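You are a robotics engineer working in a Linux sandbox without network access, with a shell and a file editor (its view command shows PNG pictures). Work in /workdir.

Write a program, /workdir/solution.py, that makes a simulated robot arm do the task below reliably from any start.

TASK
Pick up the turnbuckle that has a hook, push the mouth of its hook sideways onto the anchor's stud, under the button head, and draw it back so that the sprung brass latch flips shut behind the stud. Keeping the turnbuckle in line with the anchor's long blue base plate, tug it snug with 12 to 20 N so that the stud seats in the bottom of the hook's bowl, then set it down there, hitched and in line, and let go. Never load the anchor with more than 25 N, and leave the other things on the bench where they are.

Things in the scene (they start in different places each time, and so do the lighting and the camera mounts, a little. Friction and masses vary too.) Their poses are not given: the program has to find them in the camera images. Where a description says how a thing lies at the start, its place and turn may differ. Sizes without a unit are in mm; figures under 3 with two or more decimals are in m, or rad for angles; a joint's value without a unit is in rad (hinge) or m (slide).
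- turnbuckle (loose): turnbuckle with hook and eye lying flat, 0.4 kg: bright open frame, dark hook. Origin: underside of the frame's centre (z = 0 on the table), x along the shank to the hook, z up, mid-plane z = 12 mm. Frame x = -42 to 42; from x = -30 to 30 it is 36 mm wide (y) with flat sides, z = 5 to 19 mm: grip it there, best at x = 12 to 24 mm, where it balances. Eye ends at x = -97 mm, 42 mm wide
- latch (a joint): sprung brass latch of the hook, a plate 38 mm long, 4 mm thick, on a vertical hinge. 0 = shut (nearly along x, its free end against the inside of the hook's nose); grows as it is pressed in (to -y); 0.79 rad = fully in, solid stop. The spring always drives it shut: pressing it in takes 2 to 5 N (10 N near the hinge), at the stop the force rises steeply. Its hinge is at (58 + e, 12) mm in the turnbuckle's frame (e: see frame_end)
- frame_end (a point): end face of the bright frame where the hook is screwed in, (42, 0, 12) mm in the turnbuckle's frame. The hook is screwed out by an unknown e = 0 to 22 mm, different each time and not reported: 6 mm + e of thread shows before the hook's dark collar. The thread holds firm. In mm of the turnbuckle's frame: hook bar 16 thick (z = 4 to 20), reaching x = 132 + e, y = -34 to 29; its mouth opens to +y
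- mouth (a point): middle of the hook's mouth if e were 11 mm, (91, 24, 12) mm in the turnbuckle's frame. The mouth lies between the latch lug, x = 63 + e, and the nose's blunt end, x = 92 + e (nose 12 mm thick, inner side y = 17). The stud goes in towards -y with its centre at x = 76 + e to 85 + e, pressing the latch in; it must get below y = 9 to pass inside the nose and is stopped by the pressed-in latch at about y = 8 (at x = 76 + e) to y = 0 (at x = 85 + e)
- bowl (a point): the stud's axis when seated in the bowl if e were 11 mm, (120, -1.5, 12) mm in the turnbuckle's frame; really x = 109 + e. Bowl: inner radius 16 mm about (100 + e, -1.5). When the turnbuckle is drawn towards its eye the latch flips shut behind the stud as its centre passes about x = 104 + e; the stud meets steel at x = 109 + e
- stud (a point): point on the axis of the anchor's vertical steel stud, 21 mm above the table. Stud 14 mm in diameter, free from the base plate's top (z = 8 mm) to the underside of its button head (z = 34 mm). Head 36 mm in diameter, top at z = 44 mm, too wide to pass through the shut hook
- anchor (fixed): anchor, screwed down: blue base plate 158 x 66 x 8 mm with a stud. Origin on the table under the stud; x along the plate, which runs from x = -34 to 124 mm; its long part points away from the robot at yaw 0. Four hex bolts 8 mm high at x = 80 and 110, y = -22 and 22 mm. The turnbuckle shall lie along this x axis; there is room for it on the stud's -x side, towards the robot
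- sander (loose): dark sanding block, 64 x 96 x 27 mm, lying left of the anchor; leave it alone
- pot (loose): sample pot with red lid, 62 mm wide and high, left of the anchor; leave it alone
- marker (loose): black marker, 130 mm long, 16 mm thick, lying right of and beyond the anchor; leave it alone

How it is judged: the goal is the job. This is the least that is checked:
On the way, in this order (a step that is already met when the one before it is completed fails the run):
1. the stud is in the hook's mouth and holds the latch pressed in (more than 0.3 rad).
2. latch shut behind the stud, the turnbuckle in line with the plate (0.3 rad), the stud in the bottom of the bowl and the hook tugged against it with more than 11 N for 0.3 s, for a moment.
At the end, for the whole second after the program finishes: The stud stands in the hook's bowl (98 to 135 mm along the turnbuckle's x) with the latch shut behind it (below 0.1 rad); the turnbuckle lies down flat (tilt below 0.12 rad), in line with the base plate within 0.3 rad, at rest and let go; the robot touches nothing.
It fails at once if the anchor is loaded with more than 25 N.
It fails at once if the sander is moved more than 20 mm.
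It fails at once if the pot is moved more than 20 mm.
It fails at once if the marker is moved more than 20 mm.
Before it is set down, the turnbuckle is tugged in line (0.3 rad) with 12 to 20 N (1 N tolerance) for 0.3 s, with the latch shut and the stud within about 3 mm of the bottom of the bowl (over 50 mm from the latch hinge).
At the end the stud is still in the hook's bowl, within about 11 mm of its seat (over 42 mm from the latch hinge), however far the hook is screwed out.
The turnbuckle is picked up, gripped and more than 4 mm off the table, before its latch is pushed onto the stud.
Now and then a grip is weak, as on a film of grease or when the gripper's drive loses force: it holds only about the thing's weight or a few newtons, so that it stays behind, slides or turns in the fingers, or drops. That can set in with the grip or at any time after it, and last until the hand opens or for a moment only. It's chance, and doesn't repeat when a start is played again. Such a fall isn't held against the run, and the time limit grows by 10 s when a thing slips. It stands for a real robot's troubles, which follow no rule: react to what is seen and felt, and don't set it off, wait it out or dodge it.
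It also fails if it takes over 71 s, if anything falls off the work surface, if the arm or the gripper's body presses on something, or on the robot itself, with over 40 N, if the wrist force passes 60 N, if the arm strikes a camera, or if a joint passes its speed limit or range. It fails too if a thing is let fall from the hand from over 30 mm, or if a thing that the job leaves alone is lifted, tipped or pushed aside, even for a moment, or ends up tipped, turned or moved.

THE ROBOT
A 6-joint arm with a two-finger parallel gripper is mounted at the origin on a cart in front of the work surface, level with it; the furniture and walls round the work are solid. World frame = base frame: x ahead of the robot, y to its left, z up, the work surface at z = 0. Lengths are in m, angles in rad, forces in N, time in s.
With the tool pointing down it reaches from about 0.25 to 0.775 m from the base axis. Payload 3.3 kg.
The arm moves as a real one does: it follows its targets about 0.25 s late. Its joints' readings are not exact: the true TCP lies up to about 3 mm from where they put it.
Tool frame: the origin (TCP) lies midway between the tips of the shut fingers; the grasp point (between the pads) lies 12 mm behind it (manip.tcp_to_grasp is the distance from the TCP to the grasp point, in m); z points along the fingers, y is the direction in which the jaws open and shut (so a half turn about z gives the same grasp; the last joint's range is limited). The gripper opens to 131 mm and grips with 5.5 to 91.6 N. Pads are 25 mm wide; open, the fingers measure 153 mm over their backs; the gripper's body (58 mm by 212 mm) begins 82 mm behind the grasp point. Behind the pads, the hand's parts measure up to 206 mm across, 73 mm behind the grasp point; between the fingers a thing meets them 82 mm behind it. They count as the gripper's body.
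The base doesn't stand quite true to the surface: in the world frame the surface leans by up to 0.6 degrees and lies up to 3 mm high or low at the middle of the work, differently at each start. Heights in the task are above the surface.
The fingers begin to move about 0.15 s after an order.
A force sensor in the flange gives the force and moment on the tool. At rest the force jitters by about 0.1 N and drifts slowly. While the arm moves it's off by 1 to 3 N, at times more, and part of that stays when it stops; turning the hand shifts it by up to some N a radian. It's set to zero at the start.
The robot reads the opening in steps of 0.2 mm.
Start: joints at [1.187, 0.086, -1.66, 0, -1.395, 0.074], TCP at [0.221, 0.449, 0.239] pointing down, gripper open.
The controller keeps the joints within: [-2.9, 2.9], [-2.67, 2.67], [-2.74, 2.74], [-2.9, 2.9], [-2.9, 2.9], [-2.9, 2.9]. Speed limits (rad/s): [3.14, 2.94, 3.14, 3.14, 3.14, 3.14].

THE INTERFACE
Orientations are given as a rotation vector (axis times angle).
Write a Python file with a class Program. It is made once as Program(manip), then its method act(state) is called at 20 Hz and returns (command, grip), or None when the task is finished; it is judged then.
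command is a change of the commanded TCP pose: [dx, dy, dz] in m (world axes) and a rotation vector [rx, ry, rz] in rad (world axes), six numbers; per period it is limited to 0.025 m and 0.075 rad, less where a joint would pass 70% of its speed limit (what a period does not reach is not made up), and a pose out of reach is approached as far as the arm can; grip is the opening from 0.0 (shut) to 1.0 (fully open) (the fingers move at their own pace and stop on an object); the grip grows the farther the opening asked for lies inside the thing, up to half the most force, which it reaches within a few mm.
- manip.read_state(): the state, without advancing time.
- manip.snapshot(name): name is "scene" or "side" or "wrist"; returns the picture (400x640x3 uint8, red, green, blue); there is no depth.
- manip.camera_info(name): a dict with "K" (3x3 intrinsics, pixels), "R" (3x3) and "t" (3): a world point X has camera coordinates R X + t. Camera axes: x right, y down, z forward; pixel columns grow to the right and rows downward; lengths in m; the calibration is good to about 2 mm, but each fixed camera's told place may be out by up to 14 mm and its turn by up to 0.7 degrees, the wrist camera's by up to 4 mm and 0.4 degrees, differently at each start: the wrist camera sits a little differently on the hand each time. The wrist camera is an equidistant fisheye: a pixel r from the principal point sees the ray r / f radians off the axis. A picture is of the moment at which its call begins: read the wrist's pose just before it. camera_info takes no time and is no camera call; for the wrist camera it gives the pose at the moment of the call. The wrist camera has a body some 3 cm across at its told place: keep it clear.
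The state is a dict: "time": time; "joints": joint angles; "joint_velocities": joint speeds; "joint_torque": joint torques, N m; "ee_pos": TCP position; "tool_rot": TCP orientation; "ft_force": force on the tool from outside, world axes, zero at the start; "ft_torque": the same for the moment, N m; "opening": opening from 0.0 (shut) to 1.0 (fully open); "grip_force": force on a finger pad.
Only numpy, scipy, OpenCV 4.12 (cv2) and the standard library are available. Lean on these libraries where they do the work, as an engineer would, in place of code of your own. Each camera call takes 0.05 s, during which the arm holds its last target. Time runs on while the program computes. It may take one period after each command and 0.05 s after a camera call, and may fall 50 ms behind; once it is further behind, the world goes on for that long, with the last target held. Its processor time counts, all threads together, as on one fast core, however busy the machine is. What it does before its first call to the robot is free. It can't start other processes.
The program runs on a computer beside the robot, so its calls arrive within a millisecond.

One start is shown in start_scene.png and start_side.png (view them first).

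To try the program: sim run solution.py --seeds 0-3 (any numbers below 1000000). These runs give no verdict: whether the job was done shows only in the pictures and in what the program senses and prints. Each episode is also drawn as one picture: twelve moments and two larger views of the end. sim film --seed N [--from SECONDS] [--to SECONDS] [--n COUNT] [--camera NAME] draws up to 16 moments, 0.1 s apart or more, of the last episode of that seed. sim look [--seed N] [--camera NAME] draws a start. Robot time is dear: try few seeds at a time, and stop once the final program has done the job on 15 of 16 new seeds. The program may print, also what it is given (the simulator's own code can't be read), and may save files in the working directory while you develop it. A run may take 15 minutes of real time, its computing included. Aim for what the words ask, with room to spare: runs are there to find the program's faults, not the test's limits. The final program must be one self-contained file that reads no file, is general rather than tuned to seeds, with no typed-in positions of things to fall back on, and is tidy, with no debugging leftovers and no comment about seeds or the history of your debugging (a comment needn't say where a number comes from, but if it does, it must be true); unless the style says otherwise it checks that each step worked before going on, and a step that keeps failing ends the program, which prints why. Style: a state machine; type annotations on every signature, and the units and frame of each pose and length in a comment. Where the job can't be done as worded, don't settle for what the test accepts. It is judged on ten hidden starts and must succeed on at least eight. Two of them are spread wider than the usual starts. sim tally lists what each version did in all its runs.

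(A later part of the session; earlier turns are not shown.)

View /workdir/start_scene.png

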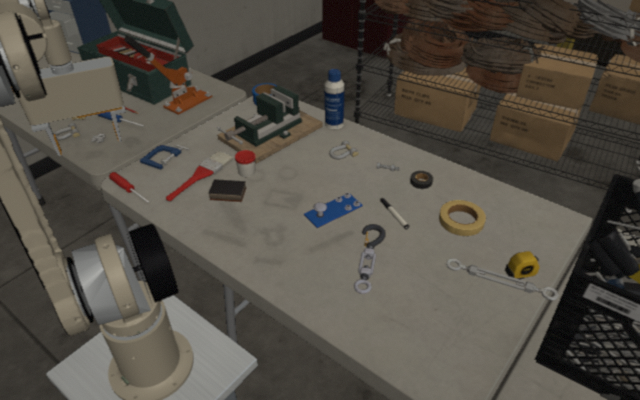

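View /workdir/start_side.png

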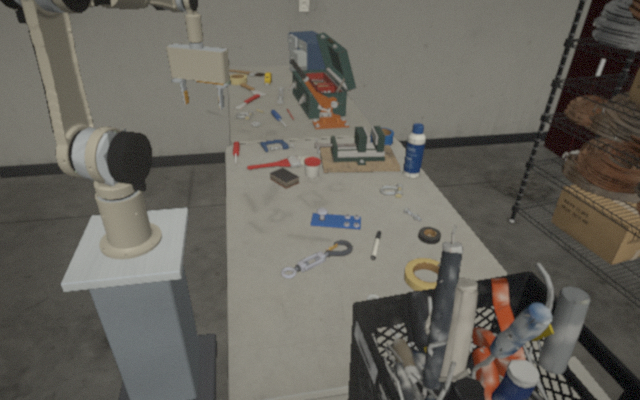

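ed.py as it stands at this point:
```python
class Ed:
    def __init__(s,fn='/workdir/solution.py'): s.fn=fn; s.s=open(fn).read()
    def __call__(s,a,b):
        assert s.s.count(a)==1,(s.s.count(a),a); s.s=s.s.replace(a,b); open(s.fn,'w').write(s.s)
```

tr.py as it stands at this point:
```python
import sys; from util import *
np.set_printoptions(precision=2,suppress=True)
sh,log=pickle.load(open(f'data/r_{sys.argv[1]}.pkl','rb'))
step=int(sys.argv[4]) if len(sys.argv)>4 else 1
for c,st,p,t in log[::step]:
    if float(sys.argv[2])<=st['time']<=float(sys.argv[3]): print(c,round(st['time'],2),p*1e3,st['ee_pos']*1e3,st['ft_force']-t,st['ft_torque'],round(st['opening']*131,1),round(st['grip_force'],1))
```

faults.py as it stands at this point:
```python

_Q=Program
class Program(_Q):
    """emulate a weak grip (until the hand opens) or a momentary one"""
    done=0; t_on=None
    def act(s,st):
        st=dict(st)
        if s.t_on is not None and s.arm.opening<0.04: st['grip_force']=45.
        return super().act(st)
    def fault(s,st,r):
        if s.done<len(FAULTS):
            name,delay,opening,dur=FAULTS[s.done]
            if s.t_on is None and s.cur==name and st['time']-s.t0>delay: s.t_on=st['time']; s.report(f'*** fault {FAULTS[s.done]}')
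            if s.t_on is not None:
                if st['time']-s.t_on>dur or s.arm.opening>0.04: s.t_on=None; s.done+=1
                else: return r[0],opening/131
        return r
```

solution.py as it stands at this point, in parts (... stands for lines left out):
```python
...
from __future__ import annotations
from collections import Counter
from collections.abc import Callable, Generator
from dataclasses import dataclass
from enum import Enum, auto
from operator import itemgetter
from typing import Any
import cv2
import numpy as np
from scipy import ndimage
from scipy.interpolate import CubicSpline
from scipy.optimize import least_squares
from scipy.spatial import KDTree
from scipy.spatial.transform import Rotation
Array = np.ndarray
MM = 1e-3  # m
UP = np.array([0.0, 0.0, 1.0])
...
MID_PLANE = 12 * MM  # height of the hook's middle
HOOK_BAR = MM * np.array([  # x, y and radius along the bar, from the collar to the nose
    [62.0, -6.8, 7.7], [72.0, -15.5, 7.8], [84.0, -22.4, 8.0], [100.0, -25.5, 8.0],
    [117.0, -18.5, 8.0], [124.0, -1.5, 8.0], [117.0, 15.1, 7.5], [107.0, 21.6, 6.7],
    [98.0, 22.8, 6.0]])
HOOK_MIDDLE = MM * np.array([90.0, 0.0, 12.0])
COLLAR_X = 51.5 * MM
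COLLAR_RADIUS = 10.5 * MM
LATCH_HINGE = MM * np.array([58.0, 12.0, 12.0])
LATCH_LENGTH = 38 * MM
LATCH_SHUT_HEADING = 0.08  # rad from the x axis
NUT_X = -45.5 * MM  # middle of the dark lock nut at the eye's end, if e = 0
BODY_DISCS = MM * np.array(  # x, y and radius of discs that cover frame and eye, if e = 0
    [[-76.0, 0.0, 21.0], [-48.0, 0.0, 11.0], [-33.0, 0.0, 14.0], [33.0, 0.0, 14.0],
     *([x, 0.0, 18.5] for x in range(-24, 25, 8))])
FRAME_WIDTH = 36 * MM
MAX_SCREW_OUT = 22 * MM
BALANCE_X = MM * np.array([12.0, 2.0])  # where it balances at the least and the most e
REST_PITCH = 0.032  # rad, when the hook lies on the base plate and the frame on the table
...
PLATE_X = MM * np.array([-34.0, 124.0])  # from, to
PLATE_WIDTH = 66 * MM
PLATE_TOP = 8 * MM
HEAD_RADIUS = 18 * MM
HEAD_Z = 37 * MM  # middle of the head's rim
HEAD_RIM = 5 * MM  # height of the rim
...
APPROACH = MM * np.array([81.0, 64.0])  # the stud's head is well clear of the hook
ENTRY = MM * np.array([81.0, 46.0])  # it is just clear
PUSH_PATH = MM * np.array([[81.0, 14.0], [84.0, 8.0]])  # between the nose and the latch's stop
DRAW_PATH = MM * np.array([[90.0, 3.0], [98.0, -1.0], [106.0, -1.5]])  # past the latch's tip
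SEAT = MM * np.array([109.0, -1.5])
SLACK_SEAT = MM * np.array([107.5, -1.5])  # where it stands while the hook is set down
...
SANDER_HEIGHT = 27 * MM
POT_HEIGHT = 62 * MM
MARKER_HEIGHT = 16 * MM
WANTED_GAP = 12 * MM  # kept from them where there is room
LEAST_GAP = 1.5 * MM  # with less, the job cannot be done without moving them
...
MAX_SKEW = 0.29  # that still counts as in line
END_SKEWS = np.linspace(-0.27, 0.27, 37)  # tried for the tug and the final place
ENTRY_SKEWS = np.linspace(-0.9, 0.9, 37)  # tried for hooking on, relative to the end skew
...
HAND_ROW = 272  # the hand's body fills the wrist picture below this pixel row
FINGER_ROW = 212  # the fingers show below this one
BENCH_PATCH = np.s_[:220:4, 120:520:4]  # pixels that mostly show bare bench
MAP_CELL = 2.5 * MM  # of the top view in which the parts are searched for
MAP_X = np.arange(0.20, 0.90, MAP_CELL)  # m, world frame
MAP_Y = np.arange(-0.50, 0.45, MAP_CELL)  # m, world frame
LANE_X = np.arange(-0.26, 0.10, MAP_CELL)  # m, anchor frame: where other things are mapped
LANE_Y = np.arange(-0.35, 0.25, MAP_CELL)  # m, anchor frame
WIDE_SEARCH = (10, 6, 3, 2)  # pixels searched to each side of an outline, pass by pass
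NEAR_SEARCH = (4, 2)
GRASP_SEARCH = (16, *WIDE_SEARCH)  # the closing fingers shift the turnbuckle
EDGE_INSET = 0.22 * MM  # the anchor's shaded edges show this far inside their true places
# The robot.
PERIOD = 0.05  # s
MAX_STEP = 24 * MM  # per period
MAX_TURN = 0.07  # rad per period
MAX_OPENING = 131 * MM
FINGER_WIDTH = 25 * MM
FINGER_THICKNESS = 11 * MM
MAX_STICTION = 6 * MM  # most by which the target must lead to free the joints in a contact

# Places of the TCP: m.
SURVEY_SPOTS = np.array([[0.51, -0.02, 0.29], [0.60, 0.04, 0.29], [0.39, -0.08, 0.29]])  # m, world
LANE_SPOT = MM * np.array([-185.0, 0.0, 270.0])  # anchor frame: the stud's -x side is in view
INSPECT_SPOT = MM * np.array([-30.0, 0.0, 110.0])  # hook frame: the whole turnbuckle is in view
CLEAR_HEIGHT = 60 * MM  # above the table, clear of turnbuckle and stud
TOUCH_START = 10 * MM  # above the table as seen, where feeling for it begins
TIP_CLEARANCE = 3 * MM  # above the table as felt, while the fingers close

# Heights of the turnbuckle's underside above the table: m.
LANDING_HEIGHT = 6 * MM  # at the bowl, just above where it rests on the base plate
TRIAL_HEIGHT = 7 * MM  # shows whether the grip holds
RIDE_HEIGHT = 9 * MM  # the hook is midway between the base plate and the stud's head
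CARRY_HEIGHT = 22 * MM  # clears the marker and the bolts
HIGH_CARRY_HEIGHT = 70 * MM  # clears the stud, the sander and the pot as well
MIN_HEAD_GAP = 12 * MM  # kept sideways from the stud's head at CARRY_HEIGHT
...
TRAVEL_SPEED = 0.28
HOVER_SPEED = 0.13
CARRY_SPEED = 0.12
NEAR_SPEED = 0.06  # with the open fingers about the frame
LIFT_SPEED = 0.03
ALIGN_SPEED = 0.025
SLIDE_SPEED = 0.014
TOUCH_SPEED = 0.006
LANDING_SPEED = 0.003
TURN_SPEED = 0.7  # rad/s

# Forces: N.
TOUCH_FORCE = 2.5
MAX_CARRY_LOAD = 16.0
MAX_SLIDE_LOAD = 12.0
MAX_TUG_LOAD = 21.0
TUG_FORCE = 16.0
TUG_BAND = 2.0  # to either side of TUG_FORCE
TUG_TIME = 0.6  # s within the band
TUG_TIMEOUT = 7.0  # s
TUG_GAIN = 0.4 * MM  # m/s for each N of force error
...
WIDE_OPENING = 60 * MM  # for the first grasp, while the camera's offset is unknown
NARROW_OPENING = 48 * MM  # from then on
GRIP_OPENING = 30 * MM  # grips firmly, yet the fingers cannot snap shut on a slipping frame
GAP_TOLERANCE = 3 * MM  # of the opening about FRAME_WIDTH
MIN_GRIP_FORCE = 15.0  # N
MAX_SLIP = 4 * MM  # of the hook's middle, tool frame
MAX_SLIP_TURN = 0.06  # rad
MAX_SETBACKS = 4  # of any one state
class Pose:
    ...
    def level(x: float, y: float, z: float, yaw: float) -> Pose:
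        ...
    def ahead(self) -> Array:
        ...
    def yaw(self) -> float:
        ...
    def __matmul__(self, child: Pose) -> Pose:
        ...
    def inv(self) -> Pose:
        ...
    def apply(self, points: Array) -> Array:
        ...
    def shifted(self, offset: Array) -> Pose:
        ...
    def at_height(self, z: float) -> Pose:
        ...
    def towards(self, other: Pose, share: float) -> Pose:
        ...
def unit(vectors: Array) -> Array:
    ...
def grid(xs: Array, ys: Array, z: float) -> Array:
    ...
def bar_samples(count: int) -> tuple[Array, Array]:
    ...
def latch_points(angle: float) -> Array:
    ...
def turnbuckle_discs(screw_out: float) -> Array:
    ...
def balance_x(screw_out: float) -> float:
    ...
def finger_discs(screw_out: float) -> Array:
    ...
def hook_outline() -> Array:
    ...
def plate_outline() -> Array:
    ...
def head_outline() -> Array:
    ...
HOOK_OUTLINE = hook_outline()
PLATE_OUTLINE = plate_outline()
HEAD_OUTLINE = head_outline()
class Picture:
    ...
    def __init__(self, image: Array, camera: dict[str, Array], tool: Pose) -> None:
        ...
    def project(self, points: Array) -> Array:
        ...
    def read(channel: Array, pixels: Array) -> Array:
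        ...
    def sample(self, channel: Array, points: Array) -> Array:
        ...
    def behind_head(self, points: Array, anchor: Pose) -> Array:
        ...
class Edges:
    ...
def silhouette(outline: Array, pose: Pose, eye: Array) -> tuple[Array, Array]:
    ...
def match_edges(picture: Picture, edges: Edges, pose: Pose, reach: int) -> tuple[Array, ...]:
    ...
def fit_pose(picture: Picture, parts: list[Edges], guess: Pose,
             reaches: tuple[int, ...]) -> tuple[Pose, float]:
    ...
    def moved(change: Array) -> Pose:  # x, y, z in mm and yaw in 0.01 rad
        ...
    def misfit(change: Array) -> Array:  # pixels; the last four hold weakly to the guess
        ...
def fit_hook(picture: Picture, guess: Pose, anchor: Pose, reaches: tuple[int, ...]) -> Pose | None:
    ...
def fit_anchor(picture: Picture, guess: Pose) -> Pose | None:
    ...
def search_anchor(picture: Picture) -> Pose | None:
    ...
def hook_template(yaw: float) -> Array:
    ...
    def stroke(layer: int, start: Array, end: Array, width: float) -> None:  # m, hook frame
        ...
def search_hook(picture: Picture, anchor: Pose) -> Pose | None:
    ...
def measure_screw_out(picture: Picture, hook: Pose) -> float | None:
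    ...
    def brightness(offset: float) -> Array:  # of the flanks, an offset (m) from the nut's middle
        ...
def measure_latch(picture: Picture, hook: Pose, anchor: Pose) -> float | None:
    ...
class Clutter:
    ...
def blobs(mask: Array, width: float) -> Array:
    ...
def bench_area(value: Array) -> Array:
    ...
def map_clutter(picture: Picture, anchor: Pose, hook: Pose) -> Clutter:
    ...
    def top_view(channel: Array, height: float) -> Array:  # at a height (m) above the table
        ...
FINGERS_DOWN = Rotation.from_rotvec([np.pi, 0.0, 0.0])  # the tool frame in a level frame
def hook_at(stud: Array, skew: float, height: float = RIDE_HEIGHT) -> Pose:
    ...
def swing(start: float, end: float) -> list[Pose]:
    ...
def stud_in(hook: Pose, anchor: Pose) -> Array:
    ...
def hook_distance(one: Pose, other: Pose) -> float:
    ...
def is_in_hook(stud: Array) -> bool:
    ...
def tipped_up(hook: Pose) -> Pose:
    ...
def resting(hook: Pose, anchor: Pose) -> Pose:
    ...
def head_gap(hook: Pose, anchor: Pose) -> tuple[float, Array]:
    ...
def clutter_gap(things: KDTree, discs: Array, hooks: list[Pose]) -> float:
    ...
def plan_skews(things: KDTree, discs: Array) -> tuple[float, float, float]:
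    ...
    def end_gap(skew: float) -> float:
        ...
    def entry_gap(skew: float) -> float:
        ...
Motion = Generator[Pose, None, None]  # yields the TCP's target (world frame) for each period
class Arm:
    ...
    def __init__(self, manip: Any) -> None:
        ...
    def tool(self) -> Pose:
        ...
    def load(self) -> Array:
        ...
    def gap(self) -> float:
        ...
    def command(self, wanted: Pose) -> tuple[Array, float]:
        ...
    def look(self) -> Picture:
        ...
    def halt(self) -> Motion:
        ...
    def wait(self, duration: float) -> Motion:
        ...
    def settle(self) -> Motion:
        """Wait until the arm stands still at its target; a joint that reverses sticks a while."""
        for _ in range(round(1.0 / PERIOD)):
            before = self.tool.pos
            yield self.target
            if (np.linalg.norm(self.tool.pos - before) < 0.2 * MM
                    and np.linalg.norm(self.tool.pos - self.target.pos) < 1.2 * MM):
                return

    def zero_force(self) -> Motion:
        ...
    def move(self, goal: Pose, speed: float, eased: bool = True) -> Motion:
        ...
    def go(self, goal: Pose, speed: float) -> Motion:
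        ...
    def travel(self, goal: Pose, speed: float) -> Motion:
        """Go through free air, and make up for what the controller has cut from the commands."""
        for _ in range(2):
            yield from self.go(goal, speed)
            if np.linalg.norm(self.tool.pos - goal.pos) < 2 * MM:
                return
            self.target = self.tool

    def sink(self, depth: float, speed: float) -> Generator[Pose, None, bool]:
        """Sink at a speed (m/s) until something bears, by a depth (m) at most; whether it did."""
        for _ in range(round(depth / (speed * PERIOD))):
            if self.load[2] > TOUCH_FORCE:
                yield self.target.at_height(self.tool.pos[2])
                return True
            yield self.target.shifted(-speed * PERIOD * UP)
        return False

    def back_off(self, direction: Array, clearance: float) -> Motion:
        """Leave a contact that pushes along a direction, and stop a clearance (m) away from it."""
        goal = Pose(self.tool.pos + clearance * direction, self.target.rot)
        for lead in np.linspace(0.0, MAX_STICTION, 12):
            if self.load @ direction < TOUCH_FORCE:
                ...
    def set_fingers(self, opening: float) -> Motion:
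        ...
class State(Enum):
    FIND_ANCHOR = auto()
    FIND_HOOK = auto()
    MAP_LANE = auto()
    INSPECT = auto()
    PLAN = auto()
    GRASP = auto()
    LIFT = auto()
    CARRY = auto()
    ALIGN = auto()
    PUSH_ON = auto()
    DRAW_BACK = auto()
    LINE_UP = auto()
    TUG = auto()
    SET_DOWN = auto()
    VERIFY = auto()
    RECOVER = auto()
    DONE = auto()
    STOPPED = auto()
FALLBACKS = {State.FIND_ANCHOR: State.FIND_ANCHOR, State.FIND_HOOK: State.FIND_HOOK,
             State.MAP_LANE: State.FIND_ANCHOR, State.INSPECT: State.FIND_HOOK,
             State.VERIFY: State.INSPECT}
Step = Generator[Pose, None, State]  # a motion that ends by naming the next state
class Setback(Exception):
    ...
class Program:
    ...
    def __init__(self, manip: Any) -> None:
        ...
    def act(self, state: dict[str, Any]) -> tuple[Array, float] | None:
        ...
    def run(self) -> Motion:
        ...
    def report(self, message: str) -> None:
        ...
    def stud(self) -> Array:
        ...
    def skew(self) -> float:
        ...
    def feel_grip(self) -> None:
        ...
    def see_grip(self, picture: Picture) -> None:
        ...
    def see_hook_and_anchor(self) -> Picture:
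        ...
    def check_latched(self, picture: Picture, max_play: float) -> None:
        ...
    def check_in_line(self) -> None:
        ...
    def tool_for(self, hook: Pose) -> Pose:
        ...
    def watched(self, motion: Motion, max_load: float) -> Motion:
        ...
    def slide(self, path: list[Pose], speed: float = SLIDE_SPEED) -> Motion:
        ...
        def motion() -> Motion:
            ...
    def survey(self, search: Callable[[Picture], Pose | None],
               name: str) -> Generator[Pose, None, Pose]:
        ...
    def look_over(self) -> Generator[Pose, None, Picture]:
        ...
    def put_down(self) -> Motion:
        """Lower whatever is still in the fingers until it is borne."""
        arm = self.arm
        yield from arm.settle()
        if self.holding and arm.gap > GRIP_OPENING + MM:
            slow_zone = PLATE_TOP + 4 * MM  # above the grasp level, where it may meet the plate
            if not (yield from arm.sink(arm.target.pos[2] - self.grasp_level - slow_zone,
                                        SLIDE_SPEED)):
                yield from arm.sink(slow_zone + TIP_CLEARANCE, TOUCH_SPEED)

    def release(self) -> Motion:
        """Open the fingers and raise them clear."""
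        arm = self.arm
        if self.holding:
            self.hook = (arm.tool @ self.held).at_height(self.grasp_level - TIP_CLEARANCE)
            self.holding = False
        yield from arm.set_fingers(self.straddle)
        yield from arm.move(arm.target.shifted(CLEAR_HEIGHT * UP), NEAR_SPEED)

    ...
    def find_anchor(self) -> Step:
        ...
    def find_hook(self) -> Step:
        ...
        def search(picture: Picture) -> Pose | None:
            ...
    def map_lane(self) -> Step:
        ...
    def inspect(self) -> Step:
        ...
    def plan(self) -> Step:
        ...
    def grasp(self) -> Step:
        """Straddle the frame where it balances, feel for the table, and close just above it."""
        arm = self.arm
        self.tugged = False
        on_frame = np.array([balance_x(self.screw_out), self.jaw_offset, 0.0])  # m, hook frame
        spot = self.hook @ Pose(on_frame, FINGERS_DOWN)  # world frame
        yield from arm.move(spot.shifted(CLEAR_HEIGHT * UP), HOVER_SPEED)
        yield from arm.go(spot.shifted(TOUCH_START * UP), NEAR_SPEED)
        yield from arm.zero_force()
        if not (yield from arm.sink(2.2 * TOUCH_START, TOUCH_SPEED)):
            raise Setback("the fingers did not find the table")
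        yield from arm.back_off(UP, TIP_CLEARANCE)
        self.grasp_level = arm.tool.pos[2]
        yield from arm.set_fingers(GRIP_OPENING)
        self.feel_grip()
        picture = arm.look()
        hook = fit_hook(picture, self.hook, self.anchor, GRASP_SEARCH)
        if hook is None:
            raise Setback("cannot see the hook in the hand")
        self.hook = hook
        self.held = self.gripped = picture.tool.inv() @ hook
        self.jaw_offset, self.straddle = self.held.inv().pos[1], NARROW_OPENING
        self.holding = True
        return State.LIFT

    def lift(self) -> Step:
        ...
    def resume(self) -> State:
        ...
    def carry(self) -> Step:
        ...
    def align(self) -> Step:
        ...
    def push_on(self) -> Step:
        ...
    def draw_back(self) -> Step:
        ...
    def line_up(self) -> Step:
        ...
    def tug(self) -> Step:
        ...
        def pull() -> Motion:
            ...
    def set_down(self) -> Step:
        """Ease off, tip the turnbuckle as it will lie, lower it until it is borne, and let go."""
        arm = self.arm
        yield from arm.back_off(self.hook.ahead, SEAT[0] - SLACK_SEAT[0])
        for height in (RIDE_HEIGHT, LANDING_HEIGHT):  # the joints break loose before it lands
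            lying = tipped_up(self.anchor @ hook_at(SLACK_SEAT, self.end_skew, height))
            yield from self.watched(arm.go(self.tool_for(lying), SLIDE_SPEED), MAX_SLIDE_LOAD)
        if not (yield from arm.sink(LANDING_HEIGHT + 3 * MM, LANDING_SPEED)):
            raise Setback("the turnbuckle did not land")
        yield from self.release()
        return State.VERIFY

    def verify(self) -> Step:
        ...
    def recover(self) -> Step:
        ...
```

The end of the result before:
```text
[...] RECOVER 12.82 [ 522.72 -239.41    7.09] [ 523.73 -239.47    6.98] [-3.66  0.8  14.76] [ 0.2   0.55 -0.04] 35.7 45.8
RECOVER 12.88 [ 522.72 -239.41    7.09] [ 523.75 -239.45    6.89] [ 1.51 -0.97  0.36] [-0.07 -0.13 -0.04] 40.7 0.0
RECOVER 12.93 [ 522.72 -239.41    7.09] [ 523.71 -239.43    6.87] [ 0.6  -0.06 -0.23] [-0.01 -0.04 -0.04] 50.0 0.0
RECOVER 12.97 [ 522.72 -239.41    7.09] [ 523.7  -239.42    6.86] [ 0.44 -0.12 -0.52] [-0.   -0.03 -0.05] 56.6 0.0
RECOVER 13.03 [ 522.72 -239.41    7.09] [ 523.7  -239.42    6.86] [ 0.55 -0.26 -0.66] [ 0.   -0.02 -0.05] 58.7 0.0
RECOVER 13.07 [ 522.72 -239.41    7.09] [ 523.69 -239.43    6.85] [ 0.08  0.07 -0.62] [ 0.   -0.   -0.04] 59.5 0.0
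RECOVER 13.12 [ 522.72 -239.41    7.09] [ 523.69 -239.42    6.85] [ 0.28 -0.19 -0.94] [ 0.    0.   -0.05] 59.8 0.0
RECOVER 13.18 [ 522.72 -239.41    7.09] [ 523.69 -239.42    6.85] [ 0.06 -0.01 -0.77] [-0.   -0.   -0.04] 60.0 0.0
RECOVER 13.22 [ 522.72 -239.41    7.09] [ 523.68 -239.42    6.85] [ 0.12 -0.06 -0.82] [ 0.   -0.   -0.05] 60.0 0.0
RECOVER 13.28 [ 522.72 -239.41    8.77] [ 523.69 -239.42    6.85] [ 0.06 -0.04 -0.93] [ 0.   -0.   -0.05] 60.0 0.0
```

```bash
cd /workdir; python3 - <<'E'
from ed import Ed
rep=Ed()
rep('''    def sink(self, depth: float, speed: float) -> Generator[Pose, None, bool]:
        """Sink at a speed (m/s) until something bears, by a depth (m) at most; whether it did."""
        for _ in range(round(depth / (speed * PERIOD))):
            if self.load[2] > TOUCH_FORCE:
                yield self.target.at_height(self.tool.pos[2])
                return True
            yield self.target.shifted(-speed * PERIOD * UP)
        return False
''','''    def sink(self, bottom: float, speed: float) -> Generator[Pose, None, bool]:
        """Sink at a speed (m/s) until something bears, at most to a z (m); whether it bore."""
        for _ in range(round(((self.target.pos[2] - bottom) / speed + SETTLE_TIME) / PERIOD)):
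            if self.load[2] > TOUCH_FORCE:
                yield self.target.at_height(self.tool.pos[2])
                return True
            if self.tool.pos[2] < bottom + ARRIVED:
                break
            yield self.target.at_height(max(self.target.pos[2] - speed * PERIOD, bottom))
        return False
''')
rep("for _ in range(round(1.0 / PERIOD)):","for _ in range(round(SETTLE_TIME / PERIOD)):")
rep("self.target.pos) < 1.2 * MM):","self.target.pos) < ARRIVED):")
rep('''MAX_STICTION = 6''','''SETTLE_TIME = 1.0  # s, longest wait for the arm to catch up with its target
ARRIVED = 1.2 * MM  # from its target
MAX_STICTION = 6''')
rep("arm.sink(2.2 * TOUCH_START, TOUCH_SPEED)","arm.sink(spot.pos[2] - TOUCH_START, TOUCH_SPEED)")
rep("TOUCH_START = 10 * MM  # above the table as seen, where feeling for it begins","TOUCH_RANGE = 10 * MM  # above and below the table as seen, within which it is felt for")
s=open('solution.py').read().replace('TOUCH_START','TOUCH_RANGE'); open('solution.py','w').write(s); rep=Ed()
rep("arm.sink(LANDING_HEIGHT + 3 * MM, LANDING_SPEED)","arm.sink(arm.target.pos[2] - 1.5 * LANDING_HEIGHT, LANDING_SPEED)")
rep('''        """Lower whatever is still in the fingers until it is borne."""
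        arm = self.arm
        yield from arm.settle()
        if self.holding and arm.gap > GRIP_OPENING + MM:
            slow_zone = PLATE_TOP + 4 * MM  # above the grasp level, where it may meet the plate
            if not (yield from arm.sink(arm.target.pos[2] - self.grasp_level - slow_zone,
                                        SLIDE_SPEED)):
                yield from arm.sink(slow_zone + TIP_CLEARANCE, TOUCH_SPEED)
''','''        """Lower whatever is still in the fingers until it is borne or back at the grasp level."""
        arm = self.arm
        yield from arm.settle()
        if self.holding and arm.gap > GRIP_OPENING + MM:
            above_plate = self.grasp_level + 1.5 * PLATE_TOP  # m, world z; slower from there
            if not (yield from arm.sink(above_plate, SLIDE_SPEED)):
                yield from arm.sink(self.grasp_level, TOUCH_SPEED)
''')
rep('''        arm = self.arm
        if self.holding:
            self.hook =''','''        arm = self.arm
        yield from arm.wait(0.15)
        if self.holding and arm.load[2] > MAX_RELEASE_LOAD:  # fingers opened on the table wedge
            yield from arm.back_off(UP, 1.5 * MM)
        if self.holding:
            self.hook =''')
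rep('''        if self.holding and arm.load[2] > MAX_RELEASE_LOAD:  # fingers opened on the table wedge
            yield from arm.back_off(UP, 1.5 * MM)
        if self.holding:
''','''        if self.holding:
            if arm.load[2] > MAX_RELEASE_LOAD:  # fingertips pressed on the table wedge as they open
                yield from arm.back_off(UP, TIP_CLEARANCE / 2)
''')
rep("MAX_CARRY_LOAD = 16.0","MAX_RELEASE_LOAD = 10.0  # upwards, while the fingers open\nMAX_CARRY_LOAD = 16.0")
rep=Ed('/workdir/faults.py')
rep("st['grip_force']=45.","st['grip_force']=45.; st['opening']=35.7/131")
rep("return super().act(st)","s.spoof=s.t_on is not None; return super().act(st)")
E
sed -i 's/MAP_CLUTTER/MAP_LANE/g' lane.py col.py
cat >> faults.py <<'E'
E
mk(){ (cat solution.py shim.py faults.py; echo "FAULTS=$2") > $1; }
mk f1.py "[('LIFT',0.0,37,9),('LIFT',0.0,37,9)]"
# second case: the table is 7 mm higher than the program believes, so the fingertips do land on it
mk f2.py "[('LIFT',0.0,37,9),('ALIGN',1.0,37,0.25)]"; cat >> f2.py <<'E'
_pd=Program.put_down
def put_down(s):
    s.grasp_level-=0.007; yield from _pd(s); s.grasp_level+=0.007
Program.put_down=put_down
E
F="FIND_.*done\|lies hitched\|1 run\|PLAN done\|CARRY done\|DRAW_BACK done\|PUSH_ON done\|LINE_UP done\|MAP_"
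sim run f1.py --seeds 503 | cut -c1-215 | grep -v "$F"; sim run f2.py --seeds 502 | cut -c1-215 | grep -v "$F"
```

```text
seed 503: ran (58.26 s, 0.31 s of it while the program computed)
  peaks (forces smoothed over 0.04 s; joint_speed as a share of its limit): {'wrist_N': 17.55, 'joint_speed': 0.31}
  printed:
      8.5 s  INSPECT done skew 0.308 stud [264.8 107.3] dz 3.8 yaw 0.111 anchor [695.5  26.6  -5.8] -0.198 tcpz 108.2 F [ 1.   0.5 -0. ] maxF 4.1 e 2.5
      8.6 s  hooking on at +0.00 rad and tugging at +0.00 rad to the base plate, at least 12 mm clear of other things
     13.8 s  GRASP done skew 0.311 stud [265.2 107.8] dz 4.4 yaw 0.113 anchor [695.5  26.6  -5.8] -0.198 tcpz 0.6 F [ 0.2 -0.4 -2.5] held [ 79.6   1.7 -10. ] -0.003 maxF 13.8
     13.9 s  *** fault ('LIFT', 0.0, 37, 9)
     14.3 s  LIFT failed: the hook has slipped 5 mm in the fingers
     17.6 s  RECOVER done skew 0.313 stud [264.9 107.2] dz 3.5 yaw 0.115 anchor [695.5  26.6  -5.8] -0.198 tcpz 51.2 F [-0.5 -0.2  0.6] maxF 1.6
     18.7 s  INSPECT done skew 0.311 stud [264.7 107. ] dz 3.3 yaw 0.113 anchor [695.5  26.6  -5.8] -0.198 tcpz 107.5 F [ 0.3  0.  -0.2] maxF 1.7 e 2.5
     23.8 s  GRASP done skew 0.308 stud [264.6 106.8] dz 4.4 yaw 0.110 anchor [695.5  26.6  -5.8] -0.198 tcpz 0.5 F [-0.4  0.7 -2.5] held [ 79.6   2.  -10.1] 0.003 maxF 14.4
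     23.9 s  *** fault ('LIFT', 0.0, 37, 9)
     24.3 s  LIFT failed: the hook has slipped 5 mm in the fingers
     27.6 s  RECOVER done skew 0.310 stud [264.5 106.4] dz 3.5 yaw 0.112 anchor [695.5  26.6  -5.8] -0.198 tcpz 51.0 F [ 0.3 -0.3 -0.7] maxF 1.8
     28.7 s  INSPECT done skew 0.309 stud [264.3 106. ] dz 3.3 yaw 0.111 anchor [695.5  26.6  -5.8] -0.198 tcpz 107.4 F [ 0.4  0.2 -0.2] maxF 2.7 e 2.5
     33.8 s  GRASP done skew 0.307 stud [264.3 106. ] dz 4.6 yaw 0.109 anchor [695.5  26.6  -5.8] -0.198 tcpz 0.6 F [-0.4 -0.7 -2.4] held [ 79.6   2.  -10.2] 0.002 maxF 14.7
     35.9 s  LIFT done skew 0.306 stud [263.4 106.2] dz 26.6 yaw 0.108 anchor [695.5  26.6  -5.8] -0.198 tcpz 22.7 F [-0.  -0.1 -0.2] held [ 79.6   2.  -10.1] 0.003 maxF 5.4
     40.3 s  ALIGN done skew 0.004 stud [81.  45.4] dz 9.2 yaw -0.192 anchor [693.3  25.4  -0.7] -0.195 tcpz 10.3 F [-0.2  0.   0.3] held [ 79.6   2.  -10.1] 0.003 maxF 1.1
     50.7 s  tugged snug with 15.3 N
     50.7 s  TUG done skew -0.003 stud [109.2  -1.9] dz 11.2 yaw -0.198 anchor [693.7  24.9  -0.7] -0.195 tcpz 12.1 F [15.  -3.1 -3. ] held [79.6  2.  -9.5] 0.005 maxF 15.5
     55.7 s  SET_DOWN done skew -0.001 stud [107.5  -1.7] dz 1.1 yaw -0.196 anchor [693.7  24.9  -0.7] -0.195 tcpz 55.0 F [-0.3  0.1  4.7] maxF 15.8
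     56.8 s  done: latched, the stud 1.3 mm from its seat, -0.00 rad to the base plate
     56.8 s  VERIFY done skew -0.004 stud [107.8  -1.8] dz 5.7 yaw -0.202 anchor [694.3  25.6  -2.1] -0.198 tcpz 107.4 F [0.  0.5 4.5] maxF 6.1
    saved 31
seed 503 drawn, picture: /workdir/pics/film_40_503.png
seed 502: ran (63.29 s, 0.34 s of it while the program computed)
  peaks (forces smoothed over 0.04 s; joint_speed as a share of its limit): {'wrist_N': 29.53, 'joint_speed': 0.37}
  printed:
      7.6 s  INSPECT done skew 0.457 stud [263.4 368.6] dz 1.7 yaw 0.441 anchor [620.7 159.1  -9.6] -0.016 tcpz 102.8 F [ 0.4  1.2 -0. ] maxF 3.4 e 20.0
      7.7 s  hooking on at +0.00 rad and tugging at +0.00 rad to the base plate, at least 12 mm clear of other things
     12.3 s  GRASP done skew 0.456 stud [262.7 367.8] dz 2.1 yaw 0.440 anchor [620.7 159.1  -9.6] -0.016 tcpz -0.9 F [ 0.2 -0.3 -1.3] held [87.3 -0.  -5.5] 0.001 maxF 9.0
     12.4 s  *** fault ('LIFT', 0.0, 37, 9)
     12.8 s  LIFT failed: the hook has slipped 4 mm in the fingers
     17.5 s  RECOVER done skew 0.459 stud [263.7 367. ] dz 5.4 yaw 0.443 anchor [620.7 159.1  -9.6] -0.016 tcpz 46.8 F [-0.3 -0.6  0.5] maxF 12.5
     18.6 s  INSPECT done skew 0.456 stud [262.2 369.3] dz 0.9 yaw 0.439 anchor [620.7 159.1  -9.6] -0.016 tcpz 105.6 F [ 0.3 -0.  -0.1] maxF 2.4 e 20.0
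     23.1 s  GRASP done skew 0.455 stud [261.6 368.7] dz 2.1 yaw 0.438 anchor [620.7 159.1  -9.6] -0.016 tcpz -1.1 F [-0.3 -0.4 -1.5] held [87.3  0.  -5.6] 0.001 maxF 8.6
     25.1 s  LIFT done skew 0.454 stud [261.  369.4] dz 23.8 yaw 0.437 anchor [620.7 159.1  -9.6] -0.016 tcpz 20.7 F [-0.1  0.   0. ] held [87.3  0.  -5.4] 0.002 maxF 4.9
     30.6 s  *** fault ('ALIGN', 1.0, 37, 0.25)
     30.9 s  ALIGN failed: the grip presses with only 1 N
     34.9 s  RECOVER done skew 0.001 stud [78.  47.6] dz 1.6 yaw -0.016 anchor [619.1 160.6  -5.8] -0.017 tcpz 63.5 F [0.1 0.2 3.7] maxF 34.0
     35.9 s  INSPECT done skew -0.055 stud [75.8 51.2] dz 1.1 yaw -0.071 anchor [619.3 160.   -6.9] -0.016 tcpz 105.4 F [0.3 0.1 3.6] maxF 4.7 e 20.0
     40.2 s  GRASP done skew -0.052 stud [75.7 51.3] dz 2.3 yaw -0.068 anchor [619.3 160.   -6.9] -0.016 tcpz 2.2 F [-0.3 -0.  -2.1] held [86.8  0.1 -2.4] -0.003 maxF 9.1
     42.3 s  LIFT done skew -0.054 stud [74.9 51.4] dz 22.9 yaw -0.070 anchor [619.3 160.   -6.9] -0.016 tcpz 23.5 F [-0.  -0.  -0.1] held [86.8  0.2 -1.6] -0.001 maxF 5.4
     45.0 s  ALIGN done skew 0.000 stud [81.1 45.7] dz 9.4 yaw -0.017 anchor [619.2 160.4  -5.7] -0.018 tcpz 13.9 F [ 0.1 -0.1 -0.2] held [86.8  0.2 -1.6] -0.001 maxF 0.9
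     55.2 s  tugged snug with 15.3 N
     55.2 s  TUG done skew -0.004 stud [109.2  -1.6] dz 9.8 yaw -0.020 anchor [619.8 159.9  -5. ] -0.015 tcpz 16.2 F [15.3 -0.6 -2.5] held [86.7  0.4  0.5] 0.007 maxF 15.3
     60.7 s  SET_DOWN done skew -0.002 stud [107.3  -1.7] dz 6.3 yaw -0.017 anchor [619.8 159.9  -5. ] -0.015 tcpz 56.8 F [-0.4  0.7  3.5] maxF 15.5
     61.8 s  done: latched, the stud 1.9 mm from its seat, -0.00 rad to the base plate
     61.8 s  VERIFY done skew -0.002 stud [107.3  -2.4] dz 3.2 yaw -0.016 anchor [619.9 159.6  -6.4] -0.014 tcpz 108.2 F [ 0.1 -0.   3.7] maxF 5.2
    saved 32
seed 502 drawn, picture: /workdir/pics/film_41_502.png
```

```bash
cd /workdir && python3 tr.py 32 30.4 35 | head -100; wc -l solution.py
```

```bash
cd /workdir && sed -n 1,620p solution.py
```

```bash
cd /workdir && sed -n 620,1200p solution.py
```

```text
ALIGN 30.43 [540.5  110.04  13.07] [539.97 102.64  17.46] [0.17 0.62 0.16] [0.02 0.03 0.03] 35.7 45.8
ALIGN 30.48 [540.41 111.45  12.31] [540.2  103.83  16.88] [0.66 0.1  0.04] [0.02 0.02 0.02] 35.7 45.8
ALIGN 30.58 [540.32 112.74  11.6 ] [540.36 106.4   15.56] [-0.54  0.17 -0.63] [0.04 0.03 0.02] 35.7 45.8
ALIGN 30.63 [540.25 113.87  10.99] [540.36 107.58  14.9 ] [-0.15 -0.17 -0.38] [0.03 0.03 0.02] 35.7 45.0
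ALIGN 30.68 [540.19 114.81  10.47] [540.34 108.7   14.29] [-0.29 -0.43 -0.22] [0.02 0.04 0.02] 35.7 45.0
ALIGN 30.73 [540.14 115.53  10.08] [540.33 109.82  13.69] [-0.07 -0.48  0.11] [0.02 0.03 0.03] 35.7 45.0
ALIGN 30.83 [540.11 115.98   9.83] [540.66 112.    12.9 ] [-0.81 -0.88  3.6 ] [-0.08  0.06  0.02] 35.7 45.0
ALIGN 30.88 [540.1  116.14   9.75] [540.8  112.94  12.55] [-0.58 -1.08  4.61] [-0.28  0.05  0.01] 35.7 45.0
ALIGN 30.93 [540.82 113.75  12.16] [540.82 113.75  12.16] [-0.2  -1.32  4.8 ] [-0.27  0.01  0.01] 36.9 0.6
RECOVER 30.98 [540.82 113.75  12.16] [540.74 114.42  11.73] [-0.2  -0.93  4.75] [-0.26 -0.01  0.02] 37.1 0.6
RECOVER 31.03 [540.82 113.75  12.16] [540.65 114.88  11.4 ] [-0.11 -0.66  4.91] [-0.22 -0.02  0.01] 37.1 0.6
RECOVER 31.08 [540.82 113.75  12.16] [540.68 114.98  11.41] [-0.17  0.2   7.85] [-0.06  0.11 -0.03] 35.4 45.5
RECOVER 31.13 [540.82 113.75  12.16] [540.7  114.97  11.43] [-0.76 -0.71  6.73] [-0.18  0.17 -0.04] 35.4 45.5
RECOVER 31.18 [540.82 113.75  12.16] [540.7  114.97  11.42] [-0.67 -0.69  6.44] [-0.18  0.17 -0.05] 35.4 45.5
RECOVER 31.23 [540.82 113.75  12.16] [540.7  114.97  11.43] [-0.53 -0.5   6.68] [-0.18  0.17 -0.04] 35.4 45.5
RECOVER 31.28 [540.82 113.75  12.16] [540.7  114.97  11.43] [-0.57 -0.98  6.56] [-0.18  0.17 -0.06] 35.4 45.5
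RECOVER 31.33 [540.82 113.75  12.16] [540.7  114.97  11.43] [-0.48 -0.33  6.53] [-0.17  0.17 -0.07] 35.4 45.5
RECOVER 31.38 [540.82 113.75  12.16] [540.69 114.97  11.42] [-0.61 -0.7   6.56] [-0.16  0.17 -0.1 ] 35.4 45.5
RECOVER 31.43 [540.82 113.75  12.16] [540.69 114.97  11.42] [-0.57 -0.76  6.67] [-0.14  0.18 -0.11] 35.4 45.5
RECOVER 31.48 [540.82 113.75  12.16] [540.7  114.98  11.43] [-0.86 -0.49  6.76] [-0.12  0.19 -0.11] 35.4 45.6
RECOVER 31.53 [540.82 113.75  12.16] [540.7  114.97  11.43] [-0.58 -0.04  6.53] [-0.06  0.17 -0.12] 35.4 45.6
RECOVER 31.58 [540.82 113.75  12.16] [540.73 114.92  11.44] [-0.54  0.15  6.02] [-0.01  0.12 -0.1 ] 35.4 45.5
RECOVER 31.63 [540.82 113.75  12.16] [540.73 114.91  11.44] [-0.28  0.16  5.83] [-0.01  0.11 -0.1 ] 35.4 45.5
RECOVER 31.68 [540.82 113.75  12.16] [540.73 114.91  11.43] [-0.49  0.14  5.78] [-0.    0.12 -0.11] 35.4 45.5
RECOVER 31.73 [540.82 113.75  12.16] [540.75 114.91  11.51] [-0.45 -0.49  2.44] [-0.11  0.06 -0.06] 35.4 45.5
RECOVER 31.78 [540.82 113.75  12.16] [540.8  114.93  11.61] [-0.42 -0.18  0.54] [-0.04  0.01 -0.01] 35.4 45.4
RECOVER 31.83 [540.82 113.75  12.16] [540.85 114.95  11.72] [-0.41  0.07 -0.22] [-0.01  0.01  0.  ] 35.4 45.4
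RECOVER 31.88 [540.82 113.75  12.16] [540.92 114.97  11.87] [-0.31  0.08  0.38] [-0.01  0.01  0.01] 35.4 45.4
RECOVER 31.93 [540.82 113.75  12.16] [541.   114.98  12.04] [-0.39  0.35 -0.17] [0.04 0.02 0.02] 35.4 45.4
RECOVER 31.98 [540.82 113.75  11.46] [541.1  114.87  12.21] [-0.32  0.13 -0.12] [0.03 0.02 0.02] 35.4 45.4
RECOVER 32.03 [540.82 113.75  10.76] [541.2  114.72  12.35] [-0.44  0.14 -0.22] [0.03 0.03 0.02] 35.4 45.4
RECOVER 32.08 [540.82 113.75  10.06] [541.28 114.57  12.44] [-0.19  0.15 -0.18] [0.02 0.03 0.02] 35.4 45.4
RECOVER 32.13 [540.82 113.75   9.36] [541.31 114.44  12.45] [-0.4   0.05 -0.34] [0.01 0.04 0.02] 35.4 45.3
RECOVER 32.18 [540.82 113.75   8.66] [541.34 114.34  12.46] [-0.36 -0.03 -0.33] [0.02 0.04 0.02] 35.4 45.4
RECOVER 32.23 [540.82 113.75   7.96] [541.35 114.26  12.46] [-0.29  0.04 -0.4 ] [0.03 0.04 0.02] 35.4 45.3
RECOVER 32.28 [540.82 113.75   7.26] [541.36 114.21  12.46] [-0.33 -0.16 -0.39] [0.02 0.05 0.02] 35.4 45.3
RECOVER 32.33 [540.82 113.75   6.56] [541.37 114.17  12.46] [-0.17 -0.06 -0.25] [0.02 0.04 0.02] 35.4 45.3
RECOVER 32.38 [540.82 113.75   5.86] [541.6  114.2   12.46] [-0.86  0.24 -0.38] [0.01 0.08 0.02] 35.4 45.4
RECOVER 32.43 [540.82 113.75   5.16] [542.27 114.38  12.44] [ 0.26  0.3  -0.47] [0.03 0.03 0.02] 35.4 45.4
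RECOVER 32.48 [540.82 113.75   4.46] [542.77 114.51  12.08] [-0.06  0.22 -0.09] [0.03 0.03 0.02] 35.4 45.4
RECOVER 32.53 [540.82 113.75  11.38] [542.95 114.55  11.38] [-2.09  0.7  11.31] [ 0.06  0.41 -0.02] 35.4 45.6
RECOVER 32.58 [540.82 113.75  11.38] [543.03 114.46  11.12] [-4.46  3.79 33.5 ] [ 0.67  0.94 -0.09] 35.4 46.0
RECOVER 32.63 [540.82 113.75  11.38] [543.06 114.43  11.12] [-3.99  3.42 32.88] [ 0.56  0.92 -0.09] 35.5 46.0
RECOVER 32.68 [540.82 113.75  11.38] [543.06 114.43  11.12] [-4.04  3.18 33.05] [ 0.57  0.91 -0.1 ] 35.5 46.0
RECOVER 32.73 [543.06 114.43  12.62] [543.06 114.43  11.12] [-4.08  3.47 32.83] [ 0.57  0.91 -0.1 ] 35.5 46.0
RECOVER 32.78 [543.06 114.43  13.16] [543.07 114.43  11.12] [-4.12  3.41 32.73] [ 0.56  0.9  -0.09] 35.5 46.0
RECOVER 32.83 [543.06 114.43  13.71] [543.06 114.43  11.15] [-3.93  2.78 29.48] [ 0.49  0.88 -0.1 ] 35.5 45.9
RECOVER 32.88 [543.06 114.43  14.25] [543.06 114.43  11.23] [-2.66  2.11 20.89] [ 0.42  0.55 -0.09] 35.4 45.8
RECOVER 32.93 [543.06 114.43  14.8 ] [543.04 114.41  11.35] [-0.39  1.54 11.32] [ 0.29  0.09 -0.09] 35.4 45.6
RECOVER 32.98 [543.06 114.43  15.35] [542.98 114.37  11.43] [0.51 0.1  5.25] [-0.   -0.19 -0.03] 35.4 45.5
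RECOVER 33.03 [543.06 114.43  12.62] [542.53 114.26  11.49] [-0.12  0.24  1.56] [ 0.04 -0.07  0.02] 35.4 45.4
RECOVER 33.08 [543.06 114.43  12.62] [541.72 114.03  11.62] [-0.33 -0.24  0.36] [0.01 0.02 0.02] 35.4 45.4
RECOVER 33.13 [543.06 114.43  12.62] [541.4  113.94  11.9 ] [-0.38  0.23  0.37] [0.01 0.06 0.01] 35.4 45.4
RECOVER 33.18 [543.06 114.43  12.62] [541.73 114.03  12.26] [-0.19  0.02  0.  ] [0.01 0.04 0.01] 35.4 45.4
RECOVER 33.23 [543.06 114.43  12.62] [542.24 114.18  12.61] [-0.1   0.17 -0.44] [0.03 0.03 0.01] 35.4 45.4
RECOVER 33.28 [543.06 114.43  12.62] [542.65 114.3   12.89] [-0.04  0.25 -0.45] [0.04 0.03 0.03] 35.4 45.3
RECOVER 33.33 [543.06 114.43  12.62] [542.9  114.37  13.08] [ 0.17  0.17 -0.66] [0.03 0.03 0.03] 35.4 45.3
RECOVER 33.38 [543.06 114.43  12.62] [543.05 114.41  13.2 ] [-0.06  0.07 -0.37] [0.03 0.04 0.02] 35.4 45.3
RECOVER 33.43 [543.06 114.43  12.62] [543.15 114.44  13.27] [-0.1   0.23 -0.51] [0.03 0.04 0.02] 35.4 45.3
RECOVER 33.48 [543.06 114.43  12.62] [543.23 114.46  13.34] [-0.12  0.33 -0.49] [0.03 0.04 0.02] 35.4 45.3
RECOVER 33.53 [543.06 114.43  12.62] [543.28 114.48  13.39] [-0.28  0.29 -0.48] [0.04 0.05 0.02] 35.4 45.3
RECOVER 33.58 [543.06 114.43  12.62] [543.33 114.49  13.43] [-0.06  0.36 -0.58] [0.03 0.04 0.02] 35.4 45.3
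RECOVER 33.63 [543.06 114.43  12.62] [543.52 114.54  13.56] [-0.27  0.33  3.39] [0.02 0.   0.02] 40.5 0.0
RECOVER 33.68 [543.06 114.43  12.62] [543.79 114.61  13.74] [-0.18  0.34  3.51] [ 0.02 -0.01  0.02] 45.3 0.0
RECOVER 33.73 [543.06 114.43  12.62] [543.95 114.66  13.85] [ 0.09 -0.01  3.4 ] [ 0.01 -0.01  0.02] 47.0 0.0
RECOVER 33.78 [543.06 114.43  12.62] [544.   114.67  13.87] [0.01 0.01 3.73] [ 0.01 -0.01  0.02] 47.7 0.0
RECOVER 33.83 [543.06 114.43  12.62] [544.   114.67  13.87] [ 0.19 -0.06  3.53] [ 0.02 -0.01  0.03] 47.8 0.0
RECOVER 33.88 [543.06 114.43  12.62] [544.   114.67  13.87] [-0.    0.26  3.71] [ 0.02 -0.01  0.02] 48.0 0.0
RECOVER 33.93 [543.06 114.43  13.05] [544.   114.67  13.87] [0.02 0.23 3.54] [ 0.02 -0.01  0.03] 48.0 0.0
RECOVER 33.98 [543.06 114.43  14.3 ] [544.   114.67  13.87] [ 0.01 -0.01  3.67] [ 0.01 -0.01  0.02] 48.0 0.0
RECOVER 34.03 [543.06 114.43  16.26] [543.99 114.66  13.88] [0.21 0.05 3.51] [ 0.02 -0.03  0.02] 48.0 0.0
RECOVER 34.08 [543.06 114.43  18.86] [543.77 114.6   13.87] [-0.04  0.19  3.61] [ 0.02 -0.    0.02] 48.0 0.0
RECOVER 34.13 [543.06 114.43  21.99] [543.48 114.52  13.87] [ 0.43 -0.    3.54] [ 0.02 -0.02  0.02] 48.0 0.0
RECOVER 34.18 [543.06 114.43  25.58] [543.09 114.41  13.94] [-0.12  0.16  3.39] [ 0.03 -0.01  0.02] 48.0 0.0
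RECOVER 34.23 [543.06 114.43  29.52] [542.62 114.28  14.15] [0.24 0.24 3.24] [ 0.02 -0.02  0.03] 48.0 0.0
RECOVER 34.28 [543.06 114.43  33.74] [542.12 114.14  14.88] [ 0.36 -0.38  2.11] [ 0.02 -0.01  0.03] 48.0 0.0
RECOVER 34.33 [543.06 114.43  38.13] [541.87 114.07  16.67] [-0.33  0.2   2.41] [ 0.01 -0.01  0.03] 48.0 0.0
RECOVER 34.38 [543.06 114.43  42.62] [541.94 114.09  19.5 ] [-0.33  0.34  2.41] [0.02 0.   0.02] 48.0 0.0
RECOVER 34.43 [543.06 114.43  47.1 ] [542.25 114.18  23.14] [-0.26  0.8   2.96] [ 0.02 -0.02  0.03] 48.0 0.0
RECOVER 34.48 [543.06 114.43  51.5 ] [542.64 114.29  27.26] [-0.05  0.69  2.77] [ 0.03 -0.01  0.02] 48.0 0.0
RECOVER 34.53 [543.06 114.43  55.71] [542.99 114.38  31.61] [0.29 0.36 3.74] [ 0.02 -0.02  0.03] 48.0 0.0
RECOVER 34.58 [543.06 114.43  59.66] [543.24 114.45  36.03] [0.36 0.69 3.59] [ 0.02 -0.01  0.03] 48.0 0.0
RECOVER 34.63 [543.06 114.43  63.24] [543.4  114.5   40.43] [-0.21  0.53  3.31] [ 0.02 -0.02  0.02] 48.0 0.0
RECOVER 34.68 [543.06 114.43  66.38] [543.48 114.52  44.75] [0.23 0.95 3.74] [ 0.02 -0.01  0.03] 48.0 0.0
RECOVER 34.73 [543.06 114.43  68.97] [543.52 114.53  48.97] [-0.03  0.22  2.84] [ 0.02 -0.01  0.02] 48.0 0.0
RECOVER 34.78 [543.06 114.43  70.94] [543.54 114.54  53.02] [-0.26  0.66  3.7 ] [ 0.02 -0.01  0.02] 48.0 0.0
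RECOVER 34.83 [543.06 114.43  72.18] [543.56 114.55  56.85] [0.05 1.25 2.7 ] [ 0.03 -0.    0.02] 48.0 0.0
RECOVER 34.88 [543.06 114.43  72.62] [543.58 114.55  60.37] [0.49 1.06 3.08] [ 0.03 -0.01  0.02] 48.0 0.0
INSPECT 34.93 [541.66 114.44  74.03] [543.59 114.55  63.5 ] [0.14 0.23 3.65] [ 0.02 -0.01  0.03] 48.0 0.0
INSPECT 34.98 [537.96 114.48  77.77] [543.6  114.56  66.15] [0.17 0.25 3.69] [0.02 0.   0.02] 48.0 0.0
1185 solution.py
```

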